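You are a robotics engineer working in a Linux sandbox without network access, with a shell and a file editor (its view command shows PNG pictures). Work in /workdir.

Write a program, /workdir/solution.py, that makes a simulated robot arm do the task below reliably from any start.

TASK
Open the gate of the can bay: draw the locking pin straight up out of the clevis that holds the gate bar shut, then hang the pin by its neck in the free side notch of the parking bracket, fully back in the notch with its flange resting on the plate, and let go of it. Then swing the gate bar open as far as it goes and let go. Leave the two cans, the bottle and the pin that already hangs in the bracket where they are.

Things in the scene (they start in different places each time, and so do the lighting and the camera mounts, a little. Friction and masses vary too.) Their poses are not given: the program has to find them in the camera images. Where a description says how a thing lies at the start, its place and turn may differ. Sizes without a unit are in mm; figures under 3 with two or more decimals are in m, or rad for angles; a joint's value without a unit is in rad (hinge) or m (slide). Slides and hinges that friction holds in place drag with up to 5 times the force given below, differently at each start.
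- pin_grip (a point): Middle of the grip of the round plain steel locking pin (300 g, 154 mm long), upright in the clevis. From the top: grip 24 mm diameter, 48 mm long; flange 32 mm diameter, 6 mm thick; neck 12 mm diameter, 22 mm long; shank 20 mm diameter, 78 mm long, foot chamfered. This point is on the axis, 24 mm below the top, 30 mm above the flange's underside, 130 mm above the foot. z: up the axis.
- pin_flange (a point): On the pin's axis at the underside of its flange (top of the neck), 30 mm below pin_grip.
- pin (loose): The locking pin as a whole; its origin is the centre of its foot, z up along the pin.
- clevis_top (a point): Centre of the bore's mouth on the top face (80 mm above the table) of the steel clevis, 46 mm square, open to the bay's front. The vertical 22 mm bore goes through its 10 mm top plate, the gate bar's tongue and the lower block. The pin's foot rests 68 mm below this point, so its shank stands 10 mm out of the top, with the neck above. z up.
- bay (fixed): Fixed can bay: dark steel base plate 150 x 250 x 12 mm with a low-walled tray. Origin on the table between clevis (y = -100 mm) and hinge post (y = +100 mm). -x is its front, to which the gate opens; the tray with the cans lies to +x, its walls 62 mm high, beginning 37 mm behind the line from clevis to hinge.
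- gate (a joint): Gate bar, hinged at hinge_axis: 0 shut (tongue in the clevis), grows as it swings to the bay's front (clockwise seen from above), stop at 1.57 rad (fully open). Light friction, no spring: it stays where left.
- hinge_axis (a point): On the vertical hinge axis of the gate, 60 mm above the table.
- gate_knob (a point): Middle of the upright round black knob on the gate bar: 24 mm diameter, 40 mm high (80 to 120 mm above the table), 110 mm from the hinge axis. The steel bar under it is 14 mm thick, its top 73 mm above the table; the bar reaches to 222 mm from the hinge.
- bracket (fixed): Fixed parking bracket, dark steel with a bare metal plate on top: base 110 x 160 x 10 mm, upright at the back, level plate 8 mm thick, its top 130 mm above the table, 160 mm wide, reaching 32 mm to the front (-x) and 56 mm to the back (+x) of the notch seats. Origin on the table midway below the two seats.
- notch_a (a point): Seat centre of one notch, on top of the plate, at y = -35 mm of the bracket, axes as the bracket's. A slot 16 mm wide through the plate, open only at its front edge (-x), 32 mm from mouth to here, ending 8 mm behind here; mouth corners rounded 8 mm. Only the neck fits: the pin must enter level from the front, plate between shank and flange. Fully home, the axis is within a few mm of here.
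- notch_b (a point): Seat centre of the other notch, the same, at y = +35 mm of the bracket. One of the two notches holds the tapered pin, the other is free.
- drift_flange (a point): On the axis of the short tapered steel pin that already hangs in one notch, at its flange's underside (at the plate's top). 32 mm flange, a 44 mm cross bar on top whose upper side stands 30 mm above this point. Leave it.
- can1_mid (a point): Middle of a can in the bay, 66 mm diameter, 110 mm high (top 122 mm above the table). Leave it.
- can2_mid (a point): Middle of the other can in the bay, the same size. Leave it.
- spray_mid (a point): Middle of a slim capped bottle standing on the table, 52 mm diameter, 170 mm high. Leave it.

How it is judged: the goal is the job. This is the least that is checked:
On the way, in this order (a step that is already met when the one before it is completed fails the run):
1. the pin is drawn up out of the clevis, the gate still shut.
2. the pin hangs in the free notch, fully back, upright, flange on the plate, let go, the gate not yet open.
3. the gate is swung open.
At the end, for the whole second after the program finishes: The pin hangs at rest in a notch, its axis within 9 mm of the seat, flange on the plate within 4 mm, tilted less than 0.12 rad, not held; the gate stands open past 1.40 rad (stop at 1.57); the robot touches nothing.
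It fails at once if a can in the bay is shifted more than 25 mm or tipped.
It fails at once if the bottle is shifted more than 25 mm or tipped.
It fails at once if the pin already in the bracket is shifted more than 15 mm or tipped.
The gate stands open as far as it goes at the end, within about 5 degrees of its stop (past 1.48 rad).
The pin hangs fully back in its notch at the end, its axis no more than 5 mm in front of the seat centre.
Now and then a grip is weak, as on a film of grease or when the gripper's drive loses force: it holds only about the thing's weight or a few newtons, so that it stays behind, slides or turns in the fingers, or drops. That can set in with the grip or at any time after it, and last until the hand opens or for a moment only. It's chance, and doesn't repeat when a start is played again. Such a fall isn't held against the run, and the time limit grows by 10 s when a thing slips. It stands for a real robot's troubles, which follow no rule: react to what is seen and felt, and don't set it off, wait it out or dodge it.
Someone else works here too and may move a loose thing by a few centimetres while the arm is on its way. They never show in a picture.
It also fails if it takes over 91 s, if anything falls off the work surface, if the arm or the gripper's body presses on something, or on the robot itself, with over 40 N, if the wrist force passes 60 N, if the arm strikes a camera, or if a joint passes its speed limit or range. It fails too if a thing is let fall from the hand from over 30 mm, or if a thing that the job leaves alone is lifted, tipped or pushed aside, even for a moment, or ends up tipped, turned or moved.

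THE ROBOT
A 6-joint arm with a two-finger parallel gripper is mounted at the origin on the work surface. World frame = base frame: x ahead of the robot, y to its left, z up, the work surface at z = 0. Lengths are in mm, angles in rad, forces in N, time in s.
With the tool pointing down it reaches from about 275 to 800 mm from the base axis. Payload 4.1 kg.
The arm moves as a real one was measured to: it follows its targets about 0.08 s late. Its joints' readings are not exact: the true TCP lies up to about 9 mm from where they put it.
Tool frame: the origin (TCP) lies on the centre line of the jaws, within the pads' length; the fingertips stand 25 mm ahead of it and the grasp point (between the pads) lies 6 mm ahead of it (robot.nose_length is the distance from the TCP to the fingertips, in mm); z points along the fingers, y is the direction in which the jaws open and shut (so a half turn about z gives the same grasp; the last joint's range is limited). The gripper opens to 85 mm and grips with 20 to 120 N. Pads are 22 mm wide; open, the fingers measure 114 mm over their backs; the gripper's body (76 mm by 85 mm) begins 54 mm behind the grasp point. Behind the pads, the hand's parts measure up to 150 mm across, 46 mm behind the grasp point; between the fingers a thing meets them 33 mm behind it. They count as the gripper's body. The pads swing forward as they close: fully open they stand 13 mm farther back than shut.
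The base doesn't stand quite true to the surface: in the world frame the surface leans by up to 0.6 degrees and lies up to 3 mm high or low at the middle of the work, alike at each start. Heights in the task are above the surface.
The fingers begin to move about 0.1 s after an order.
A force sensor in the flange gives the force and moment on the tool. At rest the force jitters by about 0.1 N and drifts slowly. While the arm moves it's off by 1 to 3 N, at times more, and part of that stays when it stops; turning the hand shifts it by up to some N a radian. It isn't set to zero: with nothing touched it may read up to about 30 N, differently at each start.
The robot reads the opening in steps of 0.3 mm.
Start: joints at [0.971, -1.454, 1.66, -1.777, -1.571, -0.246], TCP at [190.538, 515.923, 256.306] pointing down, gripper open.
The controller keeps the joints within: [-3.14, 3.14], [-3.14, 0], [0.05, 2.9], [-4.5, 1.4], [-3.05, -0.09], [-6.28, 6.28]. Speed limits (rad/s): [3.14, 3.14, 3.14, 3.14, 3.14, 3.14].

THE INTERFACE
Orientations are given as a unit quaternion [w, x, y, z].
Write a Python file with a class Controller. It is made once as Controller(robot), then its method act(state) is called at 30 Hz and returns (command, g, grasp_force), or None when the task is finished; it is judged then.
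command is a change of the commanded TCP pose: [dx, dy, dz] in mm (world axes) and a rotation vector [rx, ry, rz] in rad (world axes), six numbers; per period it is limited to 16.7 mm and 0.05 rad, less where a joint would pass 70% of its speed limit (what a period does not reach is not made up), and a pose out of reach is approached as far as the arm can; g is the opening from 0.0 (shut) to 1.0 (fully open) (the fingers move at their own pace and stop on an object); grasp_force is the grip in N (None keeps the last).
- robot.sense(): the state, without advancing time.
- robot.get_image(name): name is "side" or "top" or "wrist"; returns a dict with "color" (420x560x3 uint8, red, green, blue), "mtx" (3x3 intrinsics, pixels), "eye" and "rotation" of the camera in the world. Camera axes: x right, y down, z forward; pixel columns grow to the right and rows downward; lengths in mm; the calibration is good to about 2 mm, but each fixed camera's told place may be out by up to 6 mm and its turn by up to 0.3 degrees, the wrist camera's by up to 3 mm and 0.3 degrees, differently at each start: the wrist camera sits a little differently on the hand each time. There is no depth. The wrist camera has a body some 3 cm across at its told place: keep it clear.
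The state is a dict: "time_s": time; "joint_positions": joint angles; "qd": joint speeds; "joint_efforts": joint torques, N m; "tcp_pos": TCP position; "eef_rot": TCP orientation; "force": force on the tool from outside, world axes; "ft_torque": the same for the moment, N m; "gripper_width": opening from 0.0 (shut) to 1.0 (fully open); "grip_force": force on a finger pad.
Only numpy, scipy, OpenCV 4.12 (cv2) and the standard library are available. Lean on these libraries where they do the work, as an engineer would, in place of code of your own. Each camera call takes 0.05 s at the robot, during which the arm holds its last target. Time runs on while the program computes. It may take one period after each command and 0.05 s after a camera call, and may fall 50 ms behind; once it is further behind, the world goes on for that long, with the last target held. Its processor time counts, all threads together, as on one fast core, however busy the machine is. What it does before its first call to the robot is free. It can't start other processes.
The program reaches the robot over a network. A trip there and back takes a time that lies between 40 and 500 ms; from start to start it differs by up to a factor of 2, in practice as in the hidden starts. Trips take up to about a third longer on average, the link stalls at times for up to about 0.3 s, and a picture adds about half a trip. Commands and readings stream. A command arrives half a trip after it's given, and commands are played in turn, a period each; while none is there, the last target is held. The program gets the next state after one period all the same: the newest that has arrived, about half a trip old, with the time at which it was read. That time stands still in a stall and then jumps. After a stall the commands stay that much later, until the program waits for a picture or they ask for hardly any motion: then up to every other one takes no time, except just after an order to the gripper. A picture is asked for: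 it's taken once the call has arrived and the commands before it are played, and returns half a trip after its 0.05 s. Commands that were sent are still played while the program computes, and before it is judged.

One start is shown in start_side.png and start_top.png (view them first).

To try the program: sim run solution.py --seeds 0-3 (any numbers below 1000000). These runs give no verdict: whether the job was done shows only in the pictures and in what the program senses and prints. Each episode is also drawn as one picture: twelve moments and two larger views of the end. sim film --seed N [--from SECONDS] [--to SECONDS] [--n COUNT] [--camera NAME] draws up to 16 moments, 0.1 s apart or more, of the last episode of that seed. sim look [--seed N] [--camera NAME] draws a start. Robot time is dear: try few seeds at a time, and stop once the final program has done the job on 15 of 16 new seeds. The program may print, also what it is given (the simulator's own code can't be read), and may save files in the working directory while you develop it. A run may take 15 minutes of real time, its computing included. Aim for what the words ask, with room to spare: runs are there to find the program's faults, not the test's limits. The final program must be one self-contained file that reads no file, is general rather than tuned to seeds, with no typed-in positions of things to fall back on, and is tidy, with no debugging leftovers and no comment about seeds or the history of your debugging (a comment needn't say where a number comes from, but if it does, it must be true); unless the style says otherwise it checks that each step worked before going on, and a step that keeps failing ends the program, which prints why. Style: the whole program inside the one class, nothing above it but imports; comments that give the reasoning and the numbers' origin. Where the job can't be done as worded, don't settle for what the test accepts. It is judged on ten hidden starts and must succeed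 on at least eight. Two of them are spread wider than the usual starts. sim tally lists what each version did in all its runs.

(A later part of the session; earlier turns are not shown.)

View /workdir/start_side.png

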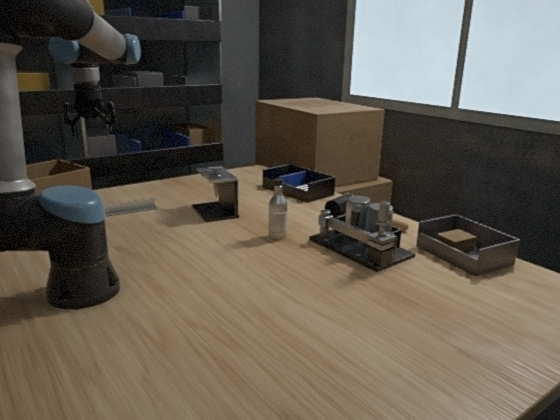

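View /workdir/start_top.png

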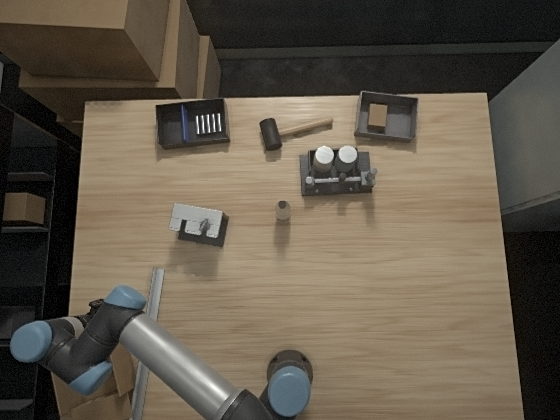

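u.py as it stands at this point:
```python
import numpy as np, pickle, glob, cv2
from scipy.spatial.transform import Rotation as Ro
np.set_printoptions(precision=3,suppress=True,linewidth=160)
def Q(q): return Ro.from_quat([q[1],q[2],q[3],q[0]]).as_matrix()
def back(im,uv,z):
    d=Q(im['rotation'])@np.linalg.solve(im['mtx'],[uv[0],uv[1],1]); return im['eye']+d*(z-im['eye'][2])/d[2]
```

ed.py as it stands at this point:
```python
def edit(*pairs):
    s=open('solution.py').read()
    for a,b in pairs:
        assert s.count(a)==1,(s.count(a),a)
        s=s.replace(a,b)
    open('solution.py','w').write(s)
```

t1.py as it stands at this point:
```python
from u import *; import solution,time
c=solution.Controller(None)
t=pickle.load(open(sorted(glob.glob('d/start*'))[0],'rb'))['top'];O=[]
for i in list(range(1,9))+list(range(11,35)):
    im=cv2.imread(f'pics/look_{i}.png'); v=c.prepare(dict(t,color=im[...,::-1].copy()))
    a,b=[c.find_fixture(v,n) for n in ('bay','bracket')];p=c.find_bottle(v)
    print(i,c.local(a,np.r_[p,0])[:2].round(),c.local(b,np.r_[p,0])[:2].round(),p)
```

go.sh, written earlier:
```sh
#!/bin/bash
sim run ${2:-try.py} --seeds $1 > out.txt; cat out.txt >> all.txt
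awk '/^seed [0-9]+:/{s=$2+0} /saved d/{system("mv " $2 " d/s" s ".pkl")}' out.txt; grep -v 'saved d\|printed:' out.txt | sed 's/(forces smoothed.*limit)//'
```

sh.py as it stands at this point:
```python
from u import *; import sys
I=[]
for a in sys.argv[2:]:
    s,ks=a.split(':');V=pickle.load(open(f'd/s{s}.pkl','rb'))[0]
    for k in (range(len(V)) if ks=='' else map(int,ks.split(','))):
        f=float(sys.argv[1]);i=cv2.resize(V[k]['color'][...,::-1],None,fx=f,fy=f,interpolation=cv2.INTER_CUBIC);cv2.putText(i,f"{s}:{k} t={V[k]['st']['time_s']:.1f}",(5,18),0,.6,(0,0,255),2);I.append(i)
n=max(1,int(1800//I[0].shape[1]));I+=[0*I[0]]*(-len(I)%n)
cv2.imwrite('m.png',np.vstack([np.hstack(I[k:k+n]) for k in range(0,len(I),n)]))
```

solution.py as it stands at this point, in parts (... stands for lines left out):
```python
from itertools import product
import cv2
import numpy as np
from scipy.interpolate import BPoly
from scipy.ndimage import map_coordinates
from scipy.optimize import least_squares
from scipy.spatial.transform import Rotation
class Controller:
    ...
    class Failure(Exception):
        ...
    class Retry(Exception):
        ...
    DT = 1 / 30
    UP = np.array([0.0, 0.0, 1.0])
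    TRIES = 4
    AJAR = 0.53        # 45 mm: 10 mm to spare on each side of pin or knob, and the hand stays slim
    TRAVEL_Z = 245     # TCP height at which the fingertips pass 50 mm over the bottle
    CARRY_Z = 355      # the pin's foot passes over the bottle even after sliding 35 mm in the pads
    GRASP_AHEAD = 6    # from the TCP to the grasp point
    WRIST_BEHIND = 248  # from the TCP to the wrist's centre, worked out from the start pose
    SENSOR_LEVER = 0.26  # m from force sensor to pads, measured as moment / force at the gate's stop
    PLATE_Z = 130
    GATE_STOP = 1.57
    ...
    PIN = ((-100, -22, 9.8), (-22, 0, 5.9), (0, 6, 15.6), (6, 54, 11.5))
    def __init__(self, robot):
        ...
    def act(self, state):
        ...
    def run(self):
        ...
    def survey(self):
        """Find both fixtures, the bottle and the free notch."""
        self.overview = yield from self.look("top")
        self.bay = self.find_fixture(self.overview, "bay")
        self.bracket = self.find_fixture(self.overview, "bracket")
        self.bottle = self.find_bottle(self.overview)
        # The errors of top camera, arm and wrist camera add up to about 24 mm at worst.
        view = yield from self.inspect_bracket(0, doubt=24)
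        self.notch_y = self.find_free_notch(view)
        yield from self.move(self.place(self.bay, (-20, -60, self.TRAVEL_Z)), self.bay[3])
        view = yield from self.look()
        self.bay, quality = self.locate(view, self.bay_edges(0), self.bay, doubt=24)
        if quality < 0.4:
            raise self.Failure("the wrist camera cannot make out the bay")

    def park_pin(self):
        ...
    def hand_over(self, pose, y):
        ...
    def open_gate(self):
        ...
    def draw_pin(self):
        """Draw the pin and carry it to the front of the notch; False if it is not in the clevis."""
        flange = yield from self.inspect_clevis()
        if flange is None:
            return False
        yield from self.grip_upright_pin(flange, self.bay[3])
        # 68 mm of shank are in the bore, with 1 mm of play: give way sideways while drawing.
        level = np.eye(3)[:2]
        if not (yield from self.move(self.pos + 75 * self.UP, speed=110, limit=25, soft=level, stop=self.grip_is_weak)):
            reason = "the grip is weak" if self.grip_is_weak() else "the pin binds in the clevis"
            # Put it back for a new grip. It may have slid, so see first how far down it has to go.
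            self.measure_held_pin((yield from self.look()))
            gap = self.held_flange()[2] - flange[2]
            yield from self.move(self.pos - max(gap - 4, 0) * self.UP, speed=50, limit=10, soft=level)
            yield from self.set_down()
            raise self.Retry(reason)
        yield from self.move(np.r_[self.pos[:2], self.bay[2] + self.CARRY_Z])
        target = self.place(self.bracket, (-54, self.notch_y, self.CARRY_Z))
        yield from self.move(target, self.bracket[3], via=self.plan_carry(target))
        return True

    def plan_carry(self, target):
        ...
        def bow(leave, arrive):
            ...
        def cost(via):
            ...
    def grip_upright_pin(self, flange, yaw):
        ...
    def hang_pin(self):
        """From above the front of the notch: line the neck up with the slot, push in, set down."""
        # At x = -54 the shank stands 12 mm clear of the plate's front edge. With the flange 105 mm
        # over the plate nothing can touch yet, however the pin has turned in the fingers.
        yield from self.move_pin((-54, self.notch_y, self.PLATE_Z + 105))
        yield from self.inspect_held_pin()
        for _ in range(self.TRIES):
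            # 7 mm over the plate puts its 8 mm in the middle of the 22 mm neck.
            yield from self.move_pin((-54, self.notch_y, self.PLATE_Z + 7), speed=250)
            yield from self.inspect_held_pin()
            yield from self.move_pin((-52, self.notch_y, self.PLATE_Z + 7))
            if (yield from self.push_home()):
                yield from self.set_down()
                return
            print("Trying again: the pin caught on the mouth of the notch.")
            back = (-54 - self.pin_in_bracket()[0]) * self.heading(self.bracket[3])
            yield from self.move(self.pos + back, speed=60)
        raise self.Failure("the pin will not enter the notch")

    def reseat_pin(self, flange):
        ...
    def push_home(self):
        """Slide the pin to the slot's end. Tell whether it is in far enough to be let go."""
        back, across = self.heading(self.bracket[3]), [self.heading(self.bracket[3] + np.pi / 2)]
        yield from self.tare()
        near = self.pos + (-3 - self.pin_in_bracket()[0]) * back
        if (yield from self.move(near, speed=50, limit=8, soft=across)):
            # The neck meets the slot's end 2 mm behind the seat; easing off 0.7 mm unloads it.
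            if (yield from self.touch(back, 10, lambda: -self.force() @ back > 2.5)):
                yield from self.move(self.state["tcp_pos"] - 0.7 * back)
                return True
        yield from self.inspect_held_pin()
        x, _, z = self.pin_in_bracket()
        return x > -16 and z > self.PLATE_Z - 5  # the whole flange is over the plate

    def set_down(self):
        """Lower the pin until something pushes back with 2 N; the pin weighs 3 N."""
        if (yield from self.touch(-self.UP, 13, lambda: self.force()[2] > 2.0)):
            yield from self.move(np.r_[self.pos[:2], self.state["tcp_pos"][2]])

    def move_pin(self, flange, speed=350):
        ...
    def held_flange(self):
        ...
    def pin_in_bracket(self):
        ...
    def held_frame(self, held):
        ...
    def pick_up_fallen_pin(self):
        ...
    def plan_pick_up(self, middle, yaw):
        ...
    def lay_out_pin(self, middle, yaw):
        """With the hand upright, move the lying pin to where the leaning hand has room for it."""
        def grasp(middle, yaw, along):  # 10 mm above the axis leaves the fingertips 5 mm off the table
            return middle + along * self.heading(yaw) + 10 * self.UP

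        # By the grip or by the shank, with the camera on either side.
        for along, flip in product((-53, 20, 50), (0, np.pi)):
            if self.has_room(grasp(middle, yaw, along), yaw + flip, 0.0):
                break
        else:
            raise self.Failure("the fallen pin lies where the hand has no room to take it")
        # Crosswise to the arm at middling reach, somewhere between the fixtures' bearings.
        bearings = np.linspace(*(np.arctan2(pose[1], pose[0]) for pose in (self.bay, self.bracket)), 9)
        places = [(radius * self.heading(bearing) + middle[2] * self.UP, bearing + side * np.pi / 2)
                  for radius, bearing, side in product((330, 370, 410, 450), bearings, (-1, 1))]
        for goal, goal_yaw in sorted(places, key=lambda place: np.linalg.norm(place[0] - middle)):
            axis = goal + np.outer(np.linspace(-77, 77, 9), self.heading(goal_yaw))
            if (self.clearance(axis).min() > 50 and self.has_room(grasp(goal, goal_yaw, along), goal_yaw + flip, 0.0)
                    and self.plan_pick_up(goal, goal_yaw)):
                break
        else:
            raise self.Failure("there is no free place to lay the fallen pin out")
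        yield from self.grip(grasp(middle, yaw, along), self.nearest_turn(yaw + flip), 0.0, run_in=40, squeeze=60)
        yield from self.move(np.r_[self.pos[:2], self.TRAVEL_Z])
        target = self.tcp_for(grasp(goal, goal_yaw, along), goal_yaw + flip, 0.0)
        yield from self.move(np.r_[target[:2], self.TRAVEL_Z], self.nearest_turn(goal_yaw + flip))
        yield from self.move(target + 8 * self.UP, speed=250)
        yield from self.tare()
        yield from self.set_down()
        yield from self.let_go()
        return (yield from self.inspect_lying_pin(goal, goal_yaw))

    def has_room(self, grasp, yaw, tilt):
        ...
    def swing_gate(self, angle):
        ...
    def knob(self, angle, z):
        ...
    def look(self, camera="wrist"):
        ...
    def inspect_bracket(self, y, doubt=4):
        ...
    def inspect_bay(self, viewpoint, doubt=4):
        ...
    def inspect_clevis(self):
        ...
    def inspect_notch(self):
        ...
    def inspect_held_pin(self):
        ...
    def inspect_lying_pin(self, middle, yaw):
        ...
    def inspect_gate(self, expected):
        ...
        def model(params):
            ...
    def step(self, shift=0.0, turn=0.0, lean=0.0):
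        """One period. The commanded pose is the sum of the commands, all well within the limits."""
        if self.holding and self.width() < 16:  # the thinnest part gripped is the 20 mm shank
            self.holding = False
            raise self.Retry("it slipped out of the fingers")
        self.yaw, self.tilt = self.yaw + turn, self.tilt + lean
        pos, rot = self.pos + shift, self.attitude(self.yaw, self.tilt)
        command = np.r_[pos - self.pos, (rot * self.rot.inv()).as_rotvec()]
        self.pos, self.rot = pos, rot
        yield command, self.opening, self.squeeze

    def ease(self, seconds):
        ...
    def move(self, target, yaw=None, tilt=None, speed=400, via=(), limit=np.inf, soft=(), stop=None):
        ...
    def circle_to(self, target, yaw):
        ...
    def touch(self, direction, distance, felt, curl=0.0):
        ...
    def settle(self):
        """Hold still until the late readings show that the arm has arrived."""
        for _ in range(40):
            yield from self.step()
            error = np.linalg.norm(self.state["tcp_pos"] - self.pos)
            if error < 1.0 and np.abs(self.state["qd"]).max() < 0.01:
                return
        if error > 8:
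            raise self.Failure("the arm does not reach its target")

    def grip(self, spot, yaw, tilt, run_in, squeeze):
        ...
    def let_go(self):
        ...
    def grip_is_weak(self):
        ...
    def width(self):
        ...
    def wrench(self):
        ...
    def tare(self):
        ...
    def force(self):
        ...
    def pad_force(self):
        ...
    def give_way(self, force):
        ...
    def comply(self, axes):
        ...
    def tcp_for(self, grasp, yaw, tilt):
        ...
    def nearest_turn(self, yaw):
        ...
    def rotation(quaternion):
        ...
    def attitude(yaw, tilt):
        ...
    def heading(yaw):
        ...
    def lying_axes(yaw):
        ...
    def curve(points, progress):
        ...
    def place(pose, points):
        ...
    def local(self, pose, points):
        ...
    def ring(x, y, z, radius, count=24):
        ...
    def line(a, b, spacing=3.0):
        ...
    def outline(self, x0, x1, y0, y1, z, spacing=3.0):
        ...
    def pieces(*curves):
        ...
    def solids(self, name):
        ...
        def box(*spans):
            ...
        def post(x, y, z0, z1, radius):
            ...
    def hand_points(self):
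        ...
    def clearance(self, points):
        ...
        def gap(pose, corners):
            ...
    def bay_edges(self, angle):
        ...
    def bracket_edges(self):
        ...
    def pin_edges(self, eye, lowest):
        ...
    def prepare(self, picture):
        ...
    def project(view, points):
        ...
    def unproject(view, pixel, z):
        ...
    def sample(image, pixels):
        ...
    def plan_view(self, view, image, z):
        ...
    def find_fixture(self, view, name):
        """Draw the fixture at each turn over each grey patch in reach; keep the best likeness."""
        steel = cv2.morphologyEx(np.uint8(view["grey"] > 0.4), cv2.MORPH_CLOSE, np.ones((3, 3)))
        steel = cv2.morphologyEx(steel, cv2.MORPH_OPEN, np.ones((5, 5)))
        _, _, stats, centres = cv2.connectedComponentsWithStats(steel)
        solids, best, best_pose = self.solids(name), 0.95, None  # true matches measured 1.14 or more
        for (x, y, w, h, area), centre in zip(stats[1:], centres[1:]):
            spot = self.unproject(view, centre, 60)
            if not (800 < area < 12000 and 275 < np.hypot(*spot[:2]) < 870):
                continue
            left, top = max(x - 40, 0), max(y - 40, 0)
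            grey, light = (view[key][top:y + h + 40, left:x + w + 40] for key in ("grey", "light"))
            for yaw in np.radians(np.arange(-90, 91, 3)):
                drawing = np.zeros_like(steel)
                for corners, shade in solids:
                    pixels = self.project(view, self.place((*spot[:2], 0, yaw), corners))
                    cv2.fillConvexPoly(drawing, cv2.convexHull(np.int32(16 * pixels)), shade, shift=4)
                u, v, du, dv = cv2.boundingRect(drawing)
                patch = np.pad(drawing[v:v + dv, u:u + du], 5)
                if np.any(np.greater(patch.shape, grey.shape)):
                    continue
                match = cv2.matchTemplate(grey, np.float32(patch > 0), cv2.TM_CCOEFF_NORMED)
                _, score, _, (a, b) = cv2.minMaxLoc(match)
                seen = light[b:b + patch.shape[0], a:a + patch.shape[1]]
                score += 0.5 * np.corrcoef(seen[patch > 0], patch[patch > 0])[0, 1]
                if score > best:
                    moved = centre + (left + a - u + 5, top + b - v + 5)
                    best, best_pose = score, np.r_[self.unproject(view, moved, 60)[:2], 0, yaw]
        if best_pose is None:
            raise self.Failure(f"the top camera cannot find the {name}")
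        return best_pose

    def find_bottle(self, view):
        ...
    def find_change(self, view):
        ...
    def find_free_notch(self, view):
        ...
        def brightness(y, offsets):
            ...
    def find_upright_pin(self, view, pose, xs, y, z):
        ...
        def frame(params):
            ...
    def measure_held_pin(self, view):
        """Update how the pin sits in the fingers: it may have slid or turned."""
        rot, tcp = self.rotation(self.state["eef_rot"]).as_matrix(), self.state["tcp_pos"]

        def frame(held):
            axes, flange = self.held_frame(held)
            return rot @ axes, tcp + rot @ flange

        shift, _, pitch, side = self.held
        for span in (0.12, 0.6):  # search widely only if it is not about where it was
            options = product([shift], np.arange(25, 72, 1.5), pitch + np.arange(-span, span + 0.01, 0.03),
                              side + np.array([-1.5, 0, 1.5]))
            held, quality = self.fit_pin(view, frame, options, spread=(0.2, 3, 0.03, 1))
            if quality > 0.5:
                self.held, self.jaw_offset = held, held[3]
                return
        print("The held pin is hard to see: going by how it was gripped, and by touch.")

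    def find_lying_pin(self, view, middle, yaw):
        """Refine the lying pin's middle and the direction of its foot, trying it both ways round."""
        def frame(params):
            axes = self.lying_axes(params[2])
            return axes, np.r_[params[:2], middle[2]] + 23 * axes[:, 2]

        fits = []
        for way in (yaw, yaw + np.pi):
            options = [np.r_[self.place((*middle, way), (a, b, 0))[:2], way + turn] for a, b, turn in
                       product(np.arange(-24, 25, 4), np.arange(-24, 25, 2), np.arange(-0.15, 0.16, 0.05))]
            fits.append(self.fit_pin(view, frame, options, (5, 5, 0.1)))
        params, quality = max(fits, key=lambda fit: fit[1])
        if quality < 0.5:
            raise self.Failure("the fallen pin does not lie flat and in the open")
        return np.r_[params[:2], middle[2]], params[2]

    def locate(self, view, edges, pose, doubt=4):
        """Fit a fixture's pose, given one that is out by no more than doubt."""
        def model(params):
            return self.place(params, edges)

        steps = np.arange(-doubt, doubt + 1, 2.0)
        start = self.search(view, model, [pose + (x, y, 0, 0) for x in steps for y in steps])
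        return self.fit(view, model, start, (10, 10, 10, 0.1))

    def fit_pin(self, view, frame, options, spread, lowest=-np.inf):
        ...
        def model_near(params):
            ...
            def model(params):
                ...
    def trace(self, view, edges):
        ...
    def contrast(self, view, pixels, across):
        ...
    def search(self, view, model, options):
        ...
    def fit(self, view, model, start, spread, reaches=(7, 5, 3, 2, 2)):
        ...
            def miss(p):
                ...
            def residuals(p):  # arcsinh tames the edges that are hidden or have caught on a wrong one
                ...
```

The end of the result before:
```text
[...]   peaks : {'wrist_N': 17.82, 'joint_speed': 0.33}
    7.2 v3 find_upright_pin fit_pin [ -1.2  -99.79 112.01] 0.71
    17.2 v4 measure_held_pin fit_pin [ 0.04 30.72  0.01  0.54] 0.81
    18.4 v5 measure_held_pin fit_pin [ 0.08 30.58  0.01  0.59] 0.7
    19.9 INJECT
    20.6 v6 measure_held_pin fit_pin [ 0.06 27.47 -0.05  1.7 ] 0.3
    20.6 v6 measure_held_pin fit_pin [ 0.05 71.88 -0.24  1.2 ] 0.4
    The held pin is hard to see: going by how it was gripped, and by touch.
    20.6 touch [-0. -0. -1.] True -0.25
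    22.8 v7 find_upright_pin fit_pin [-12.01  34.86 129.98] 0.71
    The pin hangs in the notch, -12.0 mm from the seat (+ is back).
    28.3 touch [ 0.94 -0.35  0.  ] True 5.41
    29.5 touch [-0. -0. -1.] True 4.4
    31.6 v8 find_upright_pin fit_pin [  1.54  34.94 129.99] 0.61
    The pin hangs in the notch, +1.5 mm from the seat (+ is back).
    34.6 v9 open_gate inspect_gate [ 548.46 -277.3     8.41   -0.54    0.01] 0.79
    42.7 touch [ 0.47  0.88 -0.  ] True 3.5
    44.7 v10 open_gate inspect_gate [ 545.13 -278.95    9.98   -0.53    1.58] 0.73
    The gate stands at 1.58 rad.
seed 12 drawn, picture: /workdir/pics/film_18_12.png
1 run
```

```bash
cd /workdir; cat > t6.py <<'E'
from u import *; import solution,sys,time
class C(solution.Controller):
    def fit(s,*a,**k):
        r=super().fit(*a,**k); print(r[0][1:].round(2),'%.2f'%r[1],end=' ; '); return r
c=C(None)
for s in sys.argv[1:]:
    V,L,N=pickle.load(open(f'd/s{s}.pkl','rb'))
    for k,v in enumerate(V):
        if v['who']=='inspect_held_pin':
            if V[k-1]['who']!='inspect_held_pin': c.held=v['ctx']['held']
            c.state=v['st'];print(s,k,end=' ');t=time.time();c.measure_held_pin(c.prepare(v));print('=>',c.held[1:].round(2),'%.2fs'%(time.time()-t))
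E
python3 - <<'E'
from ed import edit
s=open('solution.py').read()
def span(a,b): return s[s.index(a):s.index(b)]
edit((span('        shift, _, pitch, side = self.held','    def find_lying_pin'),'''        def fit(slides, pitches):
            options = product([shift], slides, pitch + pitches, side + np.array([-1.5, 0, 1.5]))
            return self.fit_pin(view, frame, options, spread=(0.2, 3, 0.03, 1))

        # Mirror-like steel offers false edges, so a slip is believed only if it fits clearly better.
        shift, slide, pitch, side = self.held
        held, quality = fit(slide + np.arange(-3, 4), np.linspace(-0.04, 0.04, 5))
        slipped = fit(np.arange(25, 72, 1.5), np.linspace(-0.3, 0.3, 21))
        if slipped[1] > quality + 0.05:
            held, quality = slipped
        if quality > 0.45:
            self.held, self.jaw_offset = held, held[3]
        else:
            print("The held pin is hard to see: going by how it was gripped, and by touch.")

'''),
('''the pin weighs 3 N."""
''','''the pin weighs 3 N."""
        yield from self.tare()
'''),
('''        yield from self.tare()
        yield from self.set_down()
''','''        yield from self.set_down()
'''))
E
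python3 t6.py 1 2 3 4 5 7 8 9 10 11 12 17
```

```text
1 4 [30.63  0.01 -0.79] 0.77 ; [30.63  0.01 -0.79] 0.78 ; => [30.63  0.01 -0.79] 0.24s
1 5 [30.75  0.01 -0.79] 0.70 ; [30.75  0.01 -0.79] 0.70 ; => [30.75  0.01 -0.79] 0.20s
2 4 [30.43  0.    1.05] 0.75 ; [30.28 -0.    1.08] 0.77 ; => [30.43  0.    1.05] 0.21s
2 5 [30.46  0.    1.09] 0.76 ; [30.46  0.    1.09] 0.77 ; => [30.46  0.    1.09] 0.20s
3 4 [30.47 -0.01  1.09] 0.74 ; [30.56 -0.01  1.02] 0.71 ; => [30.47 -0.01  1.09] 0.21s
3 5 [30.34 -0.01  1.16] 0.68 ; [30.34 -0.01  1.16] 0.68 ; => [30.34 -0.01  1.16] 0.22s
4 4 [31.22  0.01  0.  ] 0.61 ; [31.22  0.01  0.  ] 0.61 ; => [31.22  0.01  0.  ] 0.21s
4 5 [29.19  0.01 -0.06] 0.59 ; [29.2   0.01 -0.07] 0.59 ; => [29.19  0.01 -0.06] 0.23s
4 13 [34.88  0.71  0.03] 0.78 ; [34.89  0.71  0.02] 0.79 ; => [34.88  0.71  0.03] 0.24s
4 14 [34.81  0.71 -0.  ] 0.74 ; [34.82  0.71 -0.  ] 0.74 ; => [34.81  0.71 -0.  ] 0.22s
5 10 [29.8   0.01  1.23] 0.66 ; [29.9   0.01  1.24] 0.67 ; => [29.8   0.01  1.23] 0.21s
5 11 [29.27  0.01  1.04] 0.69 ; [29.28  0.01  1.04] 0.69 ; => [29.27  0.01  1.04] 0.21s
7 10 [31.08  0.7  -0.52] 0.68 ; [31.08  0.7  -0.51] 0.69 ; => [31.08  0.7  -0.52] 0.23s
7 11 [31.15  0.71 -0.28] 0.72 ; [31.16  0.71 -0.28] 0.72 ; => [31.15  0.71 -0.28] 0.23s
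8 9 [30.76  0.69 -1.28] 0.76 ; [30.76  0.69 -1.28] 0.76 ; => [30.76  0.69 -1.28] 0.23s
8 10 [30.74  0.69 -1.32] 0.75 ; [30.75  0.69 -1.32] 0.75 ; => [30.74  0.69 -1.32] 0.24s
9 4 [28.94  0.    1.79] 0.73 ; [28.96  0.    1.79] 0.72 ; => [28.94  0.    1.79] 0.21s
9 5 [28.93  0.    1.76] 0.70 ; [28.94  0.    1.75] 0.70 ; => [28.93  0.    1.76] 0.22s
10 4 [31.19  0.01 -0.87] 0.82 ; [31.19  0.01 -0.87] 0.82 ; => [31.19  0.01 -0.87] 0.23s
10 5 [31.2   0.01 -1.  ] 0.80 ; [31.19  0.01 -0.99] 0.79 ; => [31.2   0.01 -1.  ] 0.21s
10 12 [31.8   0.71 -1.78] 0.74 ; [36.94  0.68 -1.64] 0.69 ; => [31.8   0.71 -1.78] 0.24s
10 13 [31.84  0.71 -1.76] 0.61 ; [31.82  0.71 -1.76] 0.62 ; => [31.84  0.71 -1.76] 0.25s
11 6 [35.6   0.04  1.02] 0.42 ; [63.15  0.    1.32] 0.90 ; => [63.15  0.    1.32] 0.23s
11 7 [62.87  0.    1.35] 0.90 ; [62.92  0.    1.35] 0.91 ; => [62.87  0.    1.35] 0.22s
12 4 [30.72  0.01  0.54] 0.81 ; [30.72  0.01  0.54] 0.81 ; => [30.72  0.01  0.54] 0.22s
12 5 [30.58  0.01  0.59] 0.71 ; [30.58  0.01  0.59] 0.70 ; => [30.58  0.01  0.59] 0.20s
12 6 [28.19 -0.03  1.41] 0.34 ; [71.87 -0.24  1.21] 0.40 ; The held pin is hard to see: going by how it was gripped, and by touch.
=> [30.58  0.01  0.59] 0.21s
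17 4 [29.88  0.    0.3 ] 0.71 ; [29.83  0.    0.3 ] 0.71 ; => [29.88  0.    0.3 ] 0.25s
17 5 [29.9   0.01  0.46] 0.76 ; [29.95  0.01  0.43] 0.76 ; => [29.9   0.01  0.46] 0.21s
17 11 [31.05  0.89 -0.54] 0.72 ; [59.09  0.74 -0.41] 0.63 ; => [31.05  0.89 -0.54] 0.26s
17 12 [31.26  0.89 -0.48] 0.65 ; [31.26  0.89 -0.48] 0.67 ; => [31.26  0.89 -0.48] 0.23s
```

```bash
cd /workdir; python3 t1.py > a.txt; python3 - <<'E'
from ed import edit
edit(('''        if error > 8:
            raise self.Failure("the arm does not reach its target")
''','''        if error > 30:
            raise self.Failure("the arm does not reach its target")
        # The controller has cut a command short, and does not make that up: go on from here.
        self.pos, self.rot = self.state["tcp_pos"], self.rotation(self.state["eef_rot"])
'''),
(", all well within the limits."," sent so far."),
('''        yield from self.move(np.r_[self.pos[:2], self.bay[2] + self.CARRY_Z])
''','''        inward = min(1, 740 / np.hypot(*self.pos[:2]))  # up there the arm falls short of its 800 mm
        yield from self.move(np.r_[inward * self.pos[:2], self.bay[2] + self.CARRY_Z])
'''),
('''cv2.MORPH_CLOSE, np.ones((3, 3)))
        steel = cv2.morphologyEx(steel, cv2.MORPH_OPEN, np.ones((5, 5)))
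''','''cv2.MORPH_CLOSE, np.ones((5, 5)))
        steel = cv2.morphologyEx(steel, cv2.MORPH_OPEN, np.ones((13, 13)))  # drops clutter under 45 mm
'''),
("self.solids(name), 0.95, None","self.solids(name), 0.85, None"),
("nothing can touch yet, however the pin has turned in the fingers.","the foot is still above it, in case the pin has turned in the fingers."),
('''        yield from self.move(self.place(self.bay, (-20, -60, self.TRAVEL_Z)), self.bay[3])
        view = yield from self.look()
        self.bay, quality = self.locate(view, self.bay_edges(0), self.bay, doubt=24)
        if quality < 0.4:
            raise self.Failure("the wrist camera cannot make out the bay")
''','''        yield from self.inspect_bay((-20, -60, self.TRAVEL_Z), doubt=24)
'''))
E
python3 t1.py > b.txt; paste a.txt b.txt | cut -c1-110; sed -n 1,235p solution.py; ./go.sh 100-103 solution.py
```

```text
1 [ -60. -306.] [ 50. 190.] [560.  -8.]	1 [ -57. -305.] [ 50. 190.] [560.  -8.]
2 [-13. 258.] [  23. -322.] [570.  40.]	2 [-12. 260.] [   6. -320.] [570.  40.]
3 [-101. -243.] [-133.   88.] [478. -32.]	3 [-100. -243.] [-138.   79.] [478. -32.]
4 [121. 183.] [ 173. -241.] [590.  22.]	4 [120. 184.] [ 173. -240.] [590.  22.]
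5 [ -43. -295.] [-86. 171.] [452.   6.]	5 [ -45. -299.] [-95. 167.] [452.   6.]
6 [-250.  183.] [ -75. -291.] [454.   0.]	6 [-261.  166.] [ -75. -290.] [454.   0.]
7 [ -80. -163.] [-18. 143.] [476.   8.]	7 [ -71. -170.] [-18. 142.] [476.   8.]
8 [ 62. 178.] [ -67. -329.] [556. -10.]	8 [ 62. 178.] [ -67. -330.] [556. -10.]
11 [-158. -215.] [ 34. 156.] [528.  16.]	11 [-158. -216.] [ 34. 156.] [528.  16.]
12 [-77. 182.] [-161.  -63.] [386.  64.]	12 [-86. 177.] [-161.  -63.] [386.  64.]
13 [ 116. -171.] [-14. 147.] [538. -60.]	13 [ 108. -178.] [-24. 148.] [538. -60.]
14 [ -87. -173.] [-127.  304.] [492. -18.]	14 [ -99. -168.] [-130.  304.] [492. -18.]
15 [-212.  247.] [  23. -278.] [514.  32.]	15 [-199.  258.] [  23. -278.] [514.  32.]
16 [-222.  187.] [ -36. -276.] [500.   2.]	16 [-242.  159.] [ -37. -275.] [500.   2.]
17 [ 26. 361.] [-160.   34.] [330. 140.]	17 [ 26. 362.] [-160.   34.] [330. 140.]
18 [ 209. -114.] [ 36. 231.] [588. -34.]	18 [ 210. -115.] [ 36. 231.] [588. -34.]
19 [-219.  231.] [-190. -187.] [494.   6.]	19 [-220.  231.] [-190. -188.] [494.   6.]
20 [  -8. -202.] [ 36. 168.] [560. -30.]	20 [  -8. -201.] [ 36. 171.] [560. -30.]
21 [-55. 213.] [-123. -209.] [514. -38.]	21 [-56. 216.] [-124. -209.] [514. -38.]
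22 [  3. 190.] [ -35. -136.] [502.  36.]	22 [  3. 187.] [ -35. -136.] [502.  36.]
23 [-81. 219.] [-179.  -67.] [484.   8.]	23 [-71. 223.] [-182.  -57.] [484.   8.]
24 [  29. -188.] [-124.  276.] [514. -16.]	24 [  30. -189.] [-140.  272.] [514. -16.]
25 [-64. 321.] [ -73. -229.] [588.  16.]	25 [-65. 322.] [ -73. -230.] [588.  16.]
26 [ 111. -221.] [-20. 193.] [596. -12.]	26 [ 111. -219.] [-20. 193.] [596. -12.]
27 [-126.  289.] [ -85. -158.] [496.  38.]	27 [-109.  298.] [ -85. -157.] [496.  38.]
28 [ 153. -214.] [ -1. 211.] [560. -24.]	28 [ 141. -221.] [ -1. 210.] [560. -24.]
29 [ -12. -268.] [-104.  297.] [520. -34.]	29 [ -29. -265.] [-104.  298.] [520. -34.]
30 [-109.  205.] [ -98. -130.] [478.  -8.]	30 [-110.  204.] [-101. -130.] [478.  -8.]
31 [ 100. -314.] [194. 302.] [614.  42.]	31 [ 100. -312.] [194. 301.] [614.  42.]
32 [ -44. -189.] [-32. 164.] [444. -66.]	32 [ -53. -184.] [-33. 164.] [444. -66.]
33 [  37. -179.] [  3. 138.] [570. -38.]	33 [  37. -178.] [  3. 137.] [570. -38.]
34 [-51. 206.] [  -8. -190.] [528. -40.]	34 [-50. 206.] [  -7. -189.] [528. -40.]
from itertools import product

import cv2
import numpy as np
from scipy.interpolate import BPoly
from scipy.ndimage import map_coordinates
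from scipy.optimize import least_squares
from scipy.spatial.transform import Rotation


class Controller:
    """Draws the locking pin, hangs it in the free notch and swings the gate open.

    The top camera finds the fixtures roughly. Before each contact their edges are fitted in a
    wrist picture taken close by, so that the arm's own error (up to 9 mm) cancels. The slot's
    end, the plate's top and the gate's stop are found by touch.

    The job is one generator that yields a command per period. Units are mm, rad, N and s. Sizes
    come from the task sheet unless marked as measured. A fixture's pose is (x, y, z, yaw).
    """

    class Failure(Exception):
        """The job cannot go on; the text says why."""

    class Retry(Exception):
        """A step did not work: let go, look where things are and try again."""

    DT = 1 / 30
    UP = np.array([0.0, 0.0, 1.0])
    TRIES = 4
    AJAR = 0.53        # 45 mm: 10 mm to spare on each side of pin or knob, and the hand stays slim
    TRAVEL_Z = 245     # TCP height at which the fingertips pass 50 mm over the bottle
    CARRY_Z = 355      # the pin's foot passes over the bottle even after sliding 35 mm in the pads
    GRASP_AHEAD = 6    # from the TCP to the grasp point
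    WRIST_BEHIND = 248  # from the TCP to the wrist's centre, worked out from the start pose
    SENSOR_LEVER = 0.26  # m from force sensor to pads, measured as moment / force at the gate's stop
    PLATE_Z = 130
    GATE_STOP = 1.57
    # The pin's sections (bottom, top, radius) about its flange's underside: shank, neck, flange,
    # grip. Its faceted, chamfered outline looks up to 0.5 mm slimmer than the sheet's radii.
    PIN = ((-100, -22, 9.8), (-22, 0, 5.9), (0, 6, 15.6), (6, 54, 11.5))

    def __init__(self, robot):
        self.robot = robot
        self.job = self.run()
        self.opening, self.squeeze = self.AJAR, 25.0
        self.holding = False
        self.jaw_offset = 0.0  # where the wrist camera sees the middle of the jaws, along tool y

    def act(self, state):
        self.state = state
        return next(self.job, None)

    # ------------------------------------------------------------------ the job

    def run(self):
        self.pos = np.array(self.state["tcp_pos"], float)
        self.rot = self.rotation(self.state["eef_rot"])
        heading = self.rot.apply([1, 0, 0])
        self.yaw, self.tilt = np.arctan2(heading[1], heading[0]), 0.0
        self.home = (self.pos, self.yaw)
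        self.bias = self.wrench()
        try:
            yield from self.survey()
            yield from self.park_pin()
            yield from self.open_gate()
        except (self.Failure, self.Retry) as reason:
            print(f"Stopped: {reason}.")

    def survey(self):
        """Find both fixtures, the bottle and the free notch."""
        self.overview = yield from self.look("top")
        self.bay = self.find_fixture(self.overview, "bay")
        self.bracket = self.find_fixture(self.overview, "bracket")
        self.bottle = self.find_bottle(self.overview)
        # The errors of top camera, arm and wrist camera add up to about 24 mm at worst.
        view = yield from self.inspect_bracket(0, doubt=24)
        self.notch_y = self.find_free_notch(view)
        yield from self.inspect_bay((-20, -60, self.TRAVEL_Z), doubt=24)

    def park_pin(self):
        """Fetch the pin from wherever it is until it is seen hanging fully back in the notch."""
        hanging = None
        for _ in range(self.TRIES):
            try:
                if hanging is not None:
                    yield from self.reseat_pin(hanging)
                else:
                    if not (self.hand_over(self.bay, -100) and (yield from self.draw_pin())):
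                        yield from self.pick_up_fallen_pin()
                    yield from self.hang_pin()
            except self.Retry as reason:
                print(f"Trying again: {reason}.")
            yield from self.let_go()
            hanging = (yield from self.inspect_notch()) if self.hand_over(self.bracket, self.notch_y) else None
            if hanging is not None:
                depth = self.local(self.bracket, hanging)[0]
                print(f"The pin hangs in the notch, {depth:+.1f} mm from the seat (+ is back).")
                if depth > -2.5:  # half of the 5 mm allowed, the rest is for the camera's error
                    return
        raise self.Failure("the pin is still not home in its notch after several tries")

    def hand_over(self, pose, y):
        """Whether the pin, let go about here, could be in the bore or slot at y of a fixture."""
        return np.linalg.norm(self.local(pose, self.pos)[:2] - (0, y)) < 90

    def open_gate(self):
        """Swing the gate by its knob until it is seen standing at its stop."""
        angle = yield from self.inspect_gate(0.0)
        for _ in range(self.TRIES):
            try:
                yield from self.swing_gate(angle)
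            except self.Retry as reason:
                print(f"Trying again: {reason}.")
            yield from self.let_go()
            angle = yield from self.inspect_gate(self.bay[3] - self.yaw)
            print(f"The gate stands at {angle:.2f} rad.")
            if angle > self.GATE_STOP - 0.045:  # half of the 0.09 rad allowed
                return
        raise self.Failure("the gate is still not fully open after several tries")

    # ------------------------------------------------------------------ handling the pin

    def draw_pin(self):
        """Draw the pin and carry it to the front of the notch; False if it is not in the clevis."""
        flange = yield from self.inspect_clevis()
        if flange is None:
            return False
        yield from self.grip_upright_pin(flange, self.bay[3])
        # 68 mm of shank are in the bore, with 1 mm of play: give way sideways while drawing.
        level = np.eye(3)[:2]
        if not (yield from self.move(self.pos + 75 * self.UP, speed=110, limit=25, soft=level, stop=self.grip_is_weak)):
            reason = "the grip is weak" if self.grip_is_weak() else "the pin binds in the clevis"
            # Put it back for a new grip. It may have slid, so see first how far down it has to go.
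            self.measure_held_pin((yield from self.look()))
            gap = self.held_flange()[2] - flange[2]
            yield from self.move(self.pos - max(gap - 4, 0) * self.UP, speed=50, limit=10, soft=level)
            yield from self.set_down()
            raise self.Retry(reason)
        inward = min(1, 740 / np.hypot(*self.pos[:2]))  # up there the arm falls short of its 800 mm
        yield from self.move(np.r_[inward * self.pos[:2], self.bay[2] + self.CARRY_Z])
        target = self.place(self.bracket, (-54, self.notch_y, self.CARRY_Z))
        yield from self.move(target, self.bracket[3], via=self.plan_carry(target))
        return True

    def plan_carry(self, target):
        """Control points of a path bowed out over bare table, where a fall would do least harm."""
        def bow(leave, arrive):
            return [self.pos - leave * self.heading(self.bay[3]), target - arrive * self.heading(self.bracket[3])]

        def cost(via):
            path = self.curve([self.pos, *via, target], np.linspace(0, 1, 30))
            gap = self.clearance(path * (1, 1, 0) + 10 * self.UP)
            # A toppling pin reaches about its own length; the arm needs room near its base.
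            risk = 1 + 4 * np.clip(1 - gap / 150, 0, 1) ** 2 + np.maximum(370 - np.hypot(*path.T[:2]), 0)
            return np.linalg.norm(np.diff(path, axis=0), axis=1) @ risk[1:]

        return min((bow(*depths) for depths in product((0, 60, 120, 180), repeat=2)), key=cost)

    def grip_upright_pin(self, flange, yaw):
        # Grasp point 31 mm over the flange's underside: the fingertips stop 6 mm short of the
        # flange and the pin's top 10 mm short of the palm.
        self.held = np.array([0.0, 31.0, 0.0, self.jaw_offset])
        yield from self.grip(flange + 31 * self.UP, yaw, 0.0, run_in=55, squeeze=80)

    def hang_pin(self):
        """From above the front of the notch: line the neck up with the slot, push in, set down."""
        # At x = -54 the shank stands 12 mm clear of the plate's front edge. With the flange 105 mm
        # over the plate the foot is still above it, in case the pin has turned in the fingers.
        yield from self.move_pin((-54, self.notch_y, self.PLATE_Z + 105))
        yield from self.inspect_held_pin()
        for _ in range(self.TRIES):
            # 7 mm over the plate puts its 8 mm in the middle of the 22 mm neck.
            yield from self.move_pin((-54, self.notch_y, self.PLATE_Z + 7), speed=250)
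            yield from self.inspect_held_pin()
            yield from self.move_pin((-52, self.notch_y, self.PLATE_Z + 7))
            if (yield from self.push_home()):
                yield from self.set_down()
                return
            print("Trying again: the pin caught on the mouth of the notch.")
            back = (-54 - self.pin_in_bracket()[0]) * self.heading(self.bracket[3])
            yield from self.move(self.pos + back, speed=60)
        raise self.Failure("the pin will not enter the notch")

    def reseat_pin(self, flange):
        """Take the pin that hangs short of the seat and bring it fully back."""
        yield from self.grip_upright_pin(flange, self.bracket[3])
        yield from self.move(self.pos + 5 * self.UP, speed=30)
        yield from self.push_home()
        yield from self.set_down()

    def push_home(self):
        """Slide the pin to the slot's end. Tell whether it is in far enough to be let go."""
        back, across = self.heading(self.bracket[3]), [self.heading(self.bracket[3] + np.pi / 2)]
        yield from self.tare()
        near = self.pos + (-3 - self.pin_in_bracket()[0]) * back
        if (yield from self.move(near, speed=50, limit=8, soft=across)):
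            # The neck meets the slot's end 2 mm behind the seat; easing off 0.7 mm unloads it.
            if (yield from self.touch(back, 10, lambda: -self.force() @ back > 2.5)):
                yield from self.move(self.state["tcp_pos"] - 0.7 * back)
                return True
        yield from self.inspect_held_pin()
        x, _, z = self.pin_in_bracket()
        return x > -16 and z > self.PLATE_Z - 5  # the whole flange is over the plate

    def set_down(self):
        """Lower the pin until something pushes back with 2 N; the pin weighs 3 N."""
        yield from self.tare()
        if (yield from self.touch(-self.UP, 13, lambda: self.force()[2] > 2.0)):
            yield from self.move(np.r_[self.pos[:2], self.state["tcp_pos"][2]])

    def move_pin(self, flange, speed=350):
        """Bring the held pin upright, its flange at a point given in the bracket's frame."""
        tilt = -self.held[2]
        offset = self.attitude(self.yaw, tilt).apply(self.held_frame(self.held)[1])
        yield from self.move(self.place(self.bracket, flange) - offset, tilt=tilt, speed=speed)

    def held_flange(self):
        return self.pos + self.rot.apply(self.held_frame(self.held)[1])

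    def pin_in_bracket(self):
        return self.local(self.bracket, self.held_flange())

    def held_frame(self, held):
        """The held pin's axes and flange in the tool frame.

        Flat pads leave it free to shift across its axis, to slide along it and to pitch about the
        jaws' direction; the fourth number is the jaws' middle as the camera sees it.
        """
        shift, slide, pitch, side = held
        c, s = np.cos(pitch), np.sin(pitch)
        axes = np.array([[c, 0, -s], [0, -1, 0], [-s, 0, -c]])
        return axes, (0, side, self.GRASP_AHEAD) + axes @ (shift, 0, -slide)

    # ------------------------------------------------------------------ recovering a fallen pin
seed 100: ran (36.98 s, 1.04 s of it while the program computed)
  peaks : {'wrist_N': 20.54, 'joint_speed': 0.42}
    The pin hangs in the notch, +1.4 mm from the seat (+ is back).
    The gate stands at 1.59 rad.
seed 101: ran (36.87 s, 1.05 s of it while the program computed)
  peaks : {'wrist_N': 14.86, 'joint_speed': 0.26}
    The pin hangs in the notch, +1.2 mm from the seat (+ is back).
    The gate stands at 1.59 rad.
seed 102: ran (37.05 s, 1.0 s of it while the program computed)
  peaks : {'wrist_N': 16.53, 'joint_speed': 0.32}
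    The pin hangs in the notch, +0.9 mm from the seat (+ is back).
    The gate stands at 1.58 rad.
seed 103: ran (38.29 s, 1.07 s of it while the program computed)
  peaks : {'wrist_N': 14.64, 'joint_speed': 0.32}
    The pin hangs in the notch, +1.3 mm from the seat (+ is back).
    The gate stands at 1.59 rad.
seed 100 drawn, picture: /workdir/pics/film_22_100.png
seed 101 drawn, picture: /workdir/pics/film_22_101.png
seed 102 drawn, picture: /workdir/pics/film_22_102.png
seed 103 drawn, picture: /workdir/pics/film_22_103.png
4 run
```

```bash
cd /workdir; cat > t7.py <<'E'
from u import *; import solution,sys,time
c=solution.Controller(None);rng=np.random.default_rng(0);n=bad=0;T=0
for s in (1,2,3,4,5,7,8,9,10,11,12,17):
    V=pickle.load(open(f'd/s{s}.pkl','rb'))[0];x=V[3]['ctx'];top=c.prepare(V[0])
    print(s,'coarse err',c.find_fixture(top,'bay')-x['bay'],c.find_fixture(top,'bracket')-x['bracket'])
    for k,name,E in ((1,'bracket',c.bracket_edges()),(2,'bay',c.bay_edges(0))):
        v=c.prepare(V[k])
        for i in range(5):
            e=rng.uniform(-1,1,4)*[20,20,12,.14];t=time.time();p,q=c.locate(v,E,x[name]+e,24);T+=time.time()-t;n+=1
            if np.any(abs(p-x[name])>[1.5,1.5,2.5,.015]): bad+=1;print('   bad',name,e,p-x[name],round(q,2))
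print(bad,n,T/n)
E
python3 t7.py | tail -1
python3 - <<'E'
from ed import edit
edit(('''given one that is out by no more than doubt."""''','''given one whose edges are out by no more than doubt."""'''),
('''        start = self.search(view, model, [pose + (x, y, 0, 0) for x in steps for y in steps])
''','''        turns = steps[::2] / 150  # the fixtures' far corners lie about 150 mm out
        start = self.search(view, model, pose + np.array(list(product(steps, steps, [0], turns))))
'''))
E
python3 t7.py
```

```text
21 120 0.10931406021118165
1 coarse err [-5.276  5.687 -5.747 -0.005] [-4.422  1.582 -6.988 -0.017]
2 coarse err [ 4.729  6.224 -3.246 -0.011] [ 6.233  0.604 -7.129 -0.009]
3 coarse err [-2.311 -4.729 -5.708  0.035] [ 1.218 -5.478 -7.331  0.055]
4 coarse err [-2.168  1.047 -2.968 -0.043] [-5.596  0.539 -4.721 -0.015]
5 coarse err [-9.604 -0.018 -3.413  0.02 ] [-5.105 -0.799 -4.984  0.052]
7 coarse err [ 0.132  1.108 -5.597 -0.034] [-0.981 -3.024 -7.307  0.027]
8 coarse err [-2.147 -8.993 -4.517  0.039] [-1.485 -5.995 -8.05   0.021]
9 coarse err [-1.01   3.452 -4.64   0.05 ] [ 1.507  3.702 -7.369  0.046]
10 coarse err [-1.947  0.596 -3.255 -0.005] [-2.795 -0.425 -6.002 -0.039]
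11 coarse err [-7.577  2.053 -3.374 -0.058] [-7.147  2.004 -6.811 -0.023]
12 coarse err [-4.289  4.888 -7.451  0.016] [-2.73   5.036 -9.124 -0.014]
17 coarse err [-12.124   2.057  -5.35   -0.038] [-11.107   4.347 -10.11   -0.037]
0 120 1.0097128033638
```

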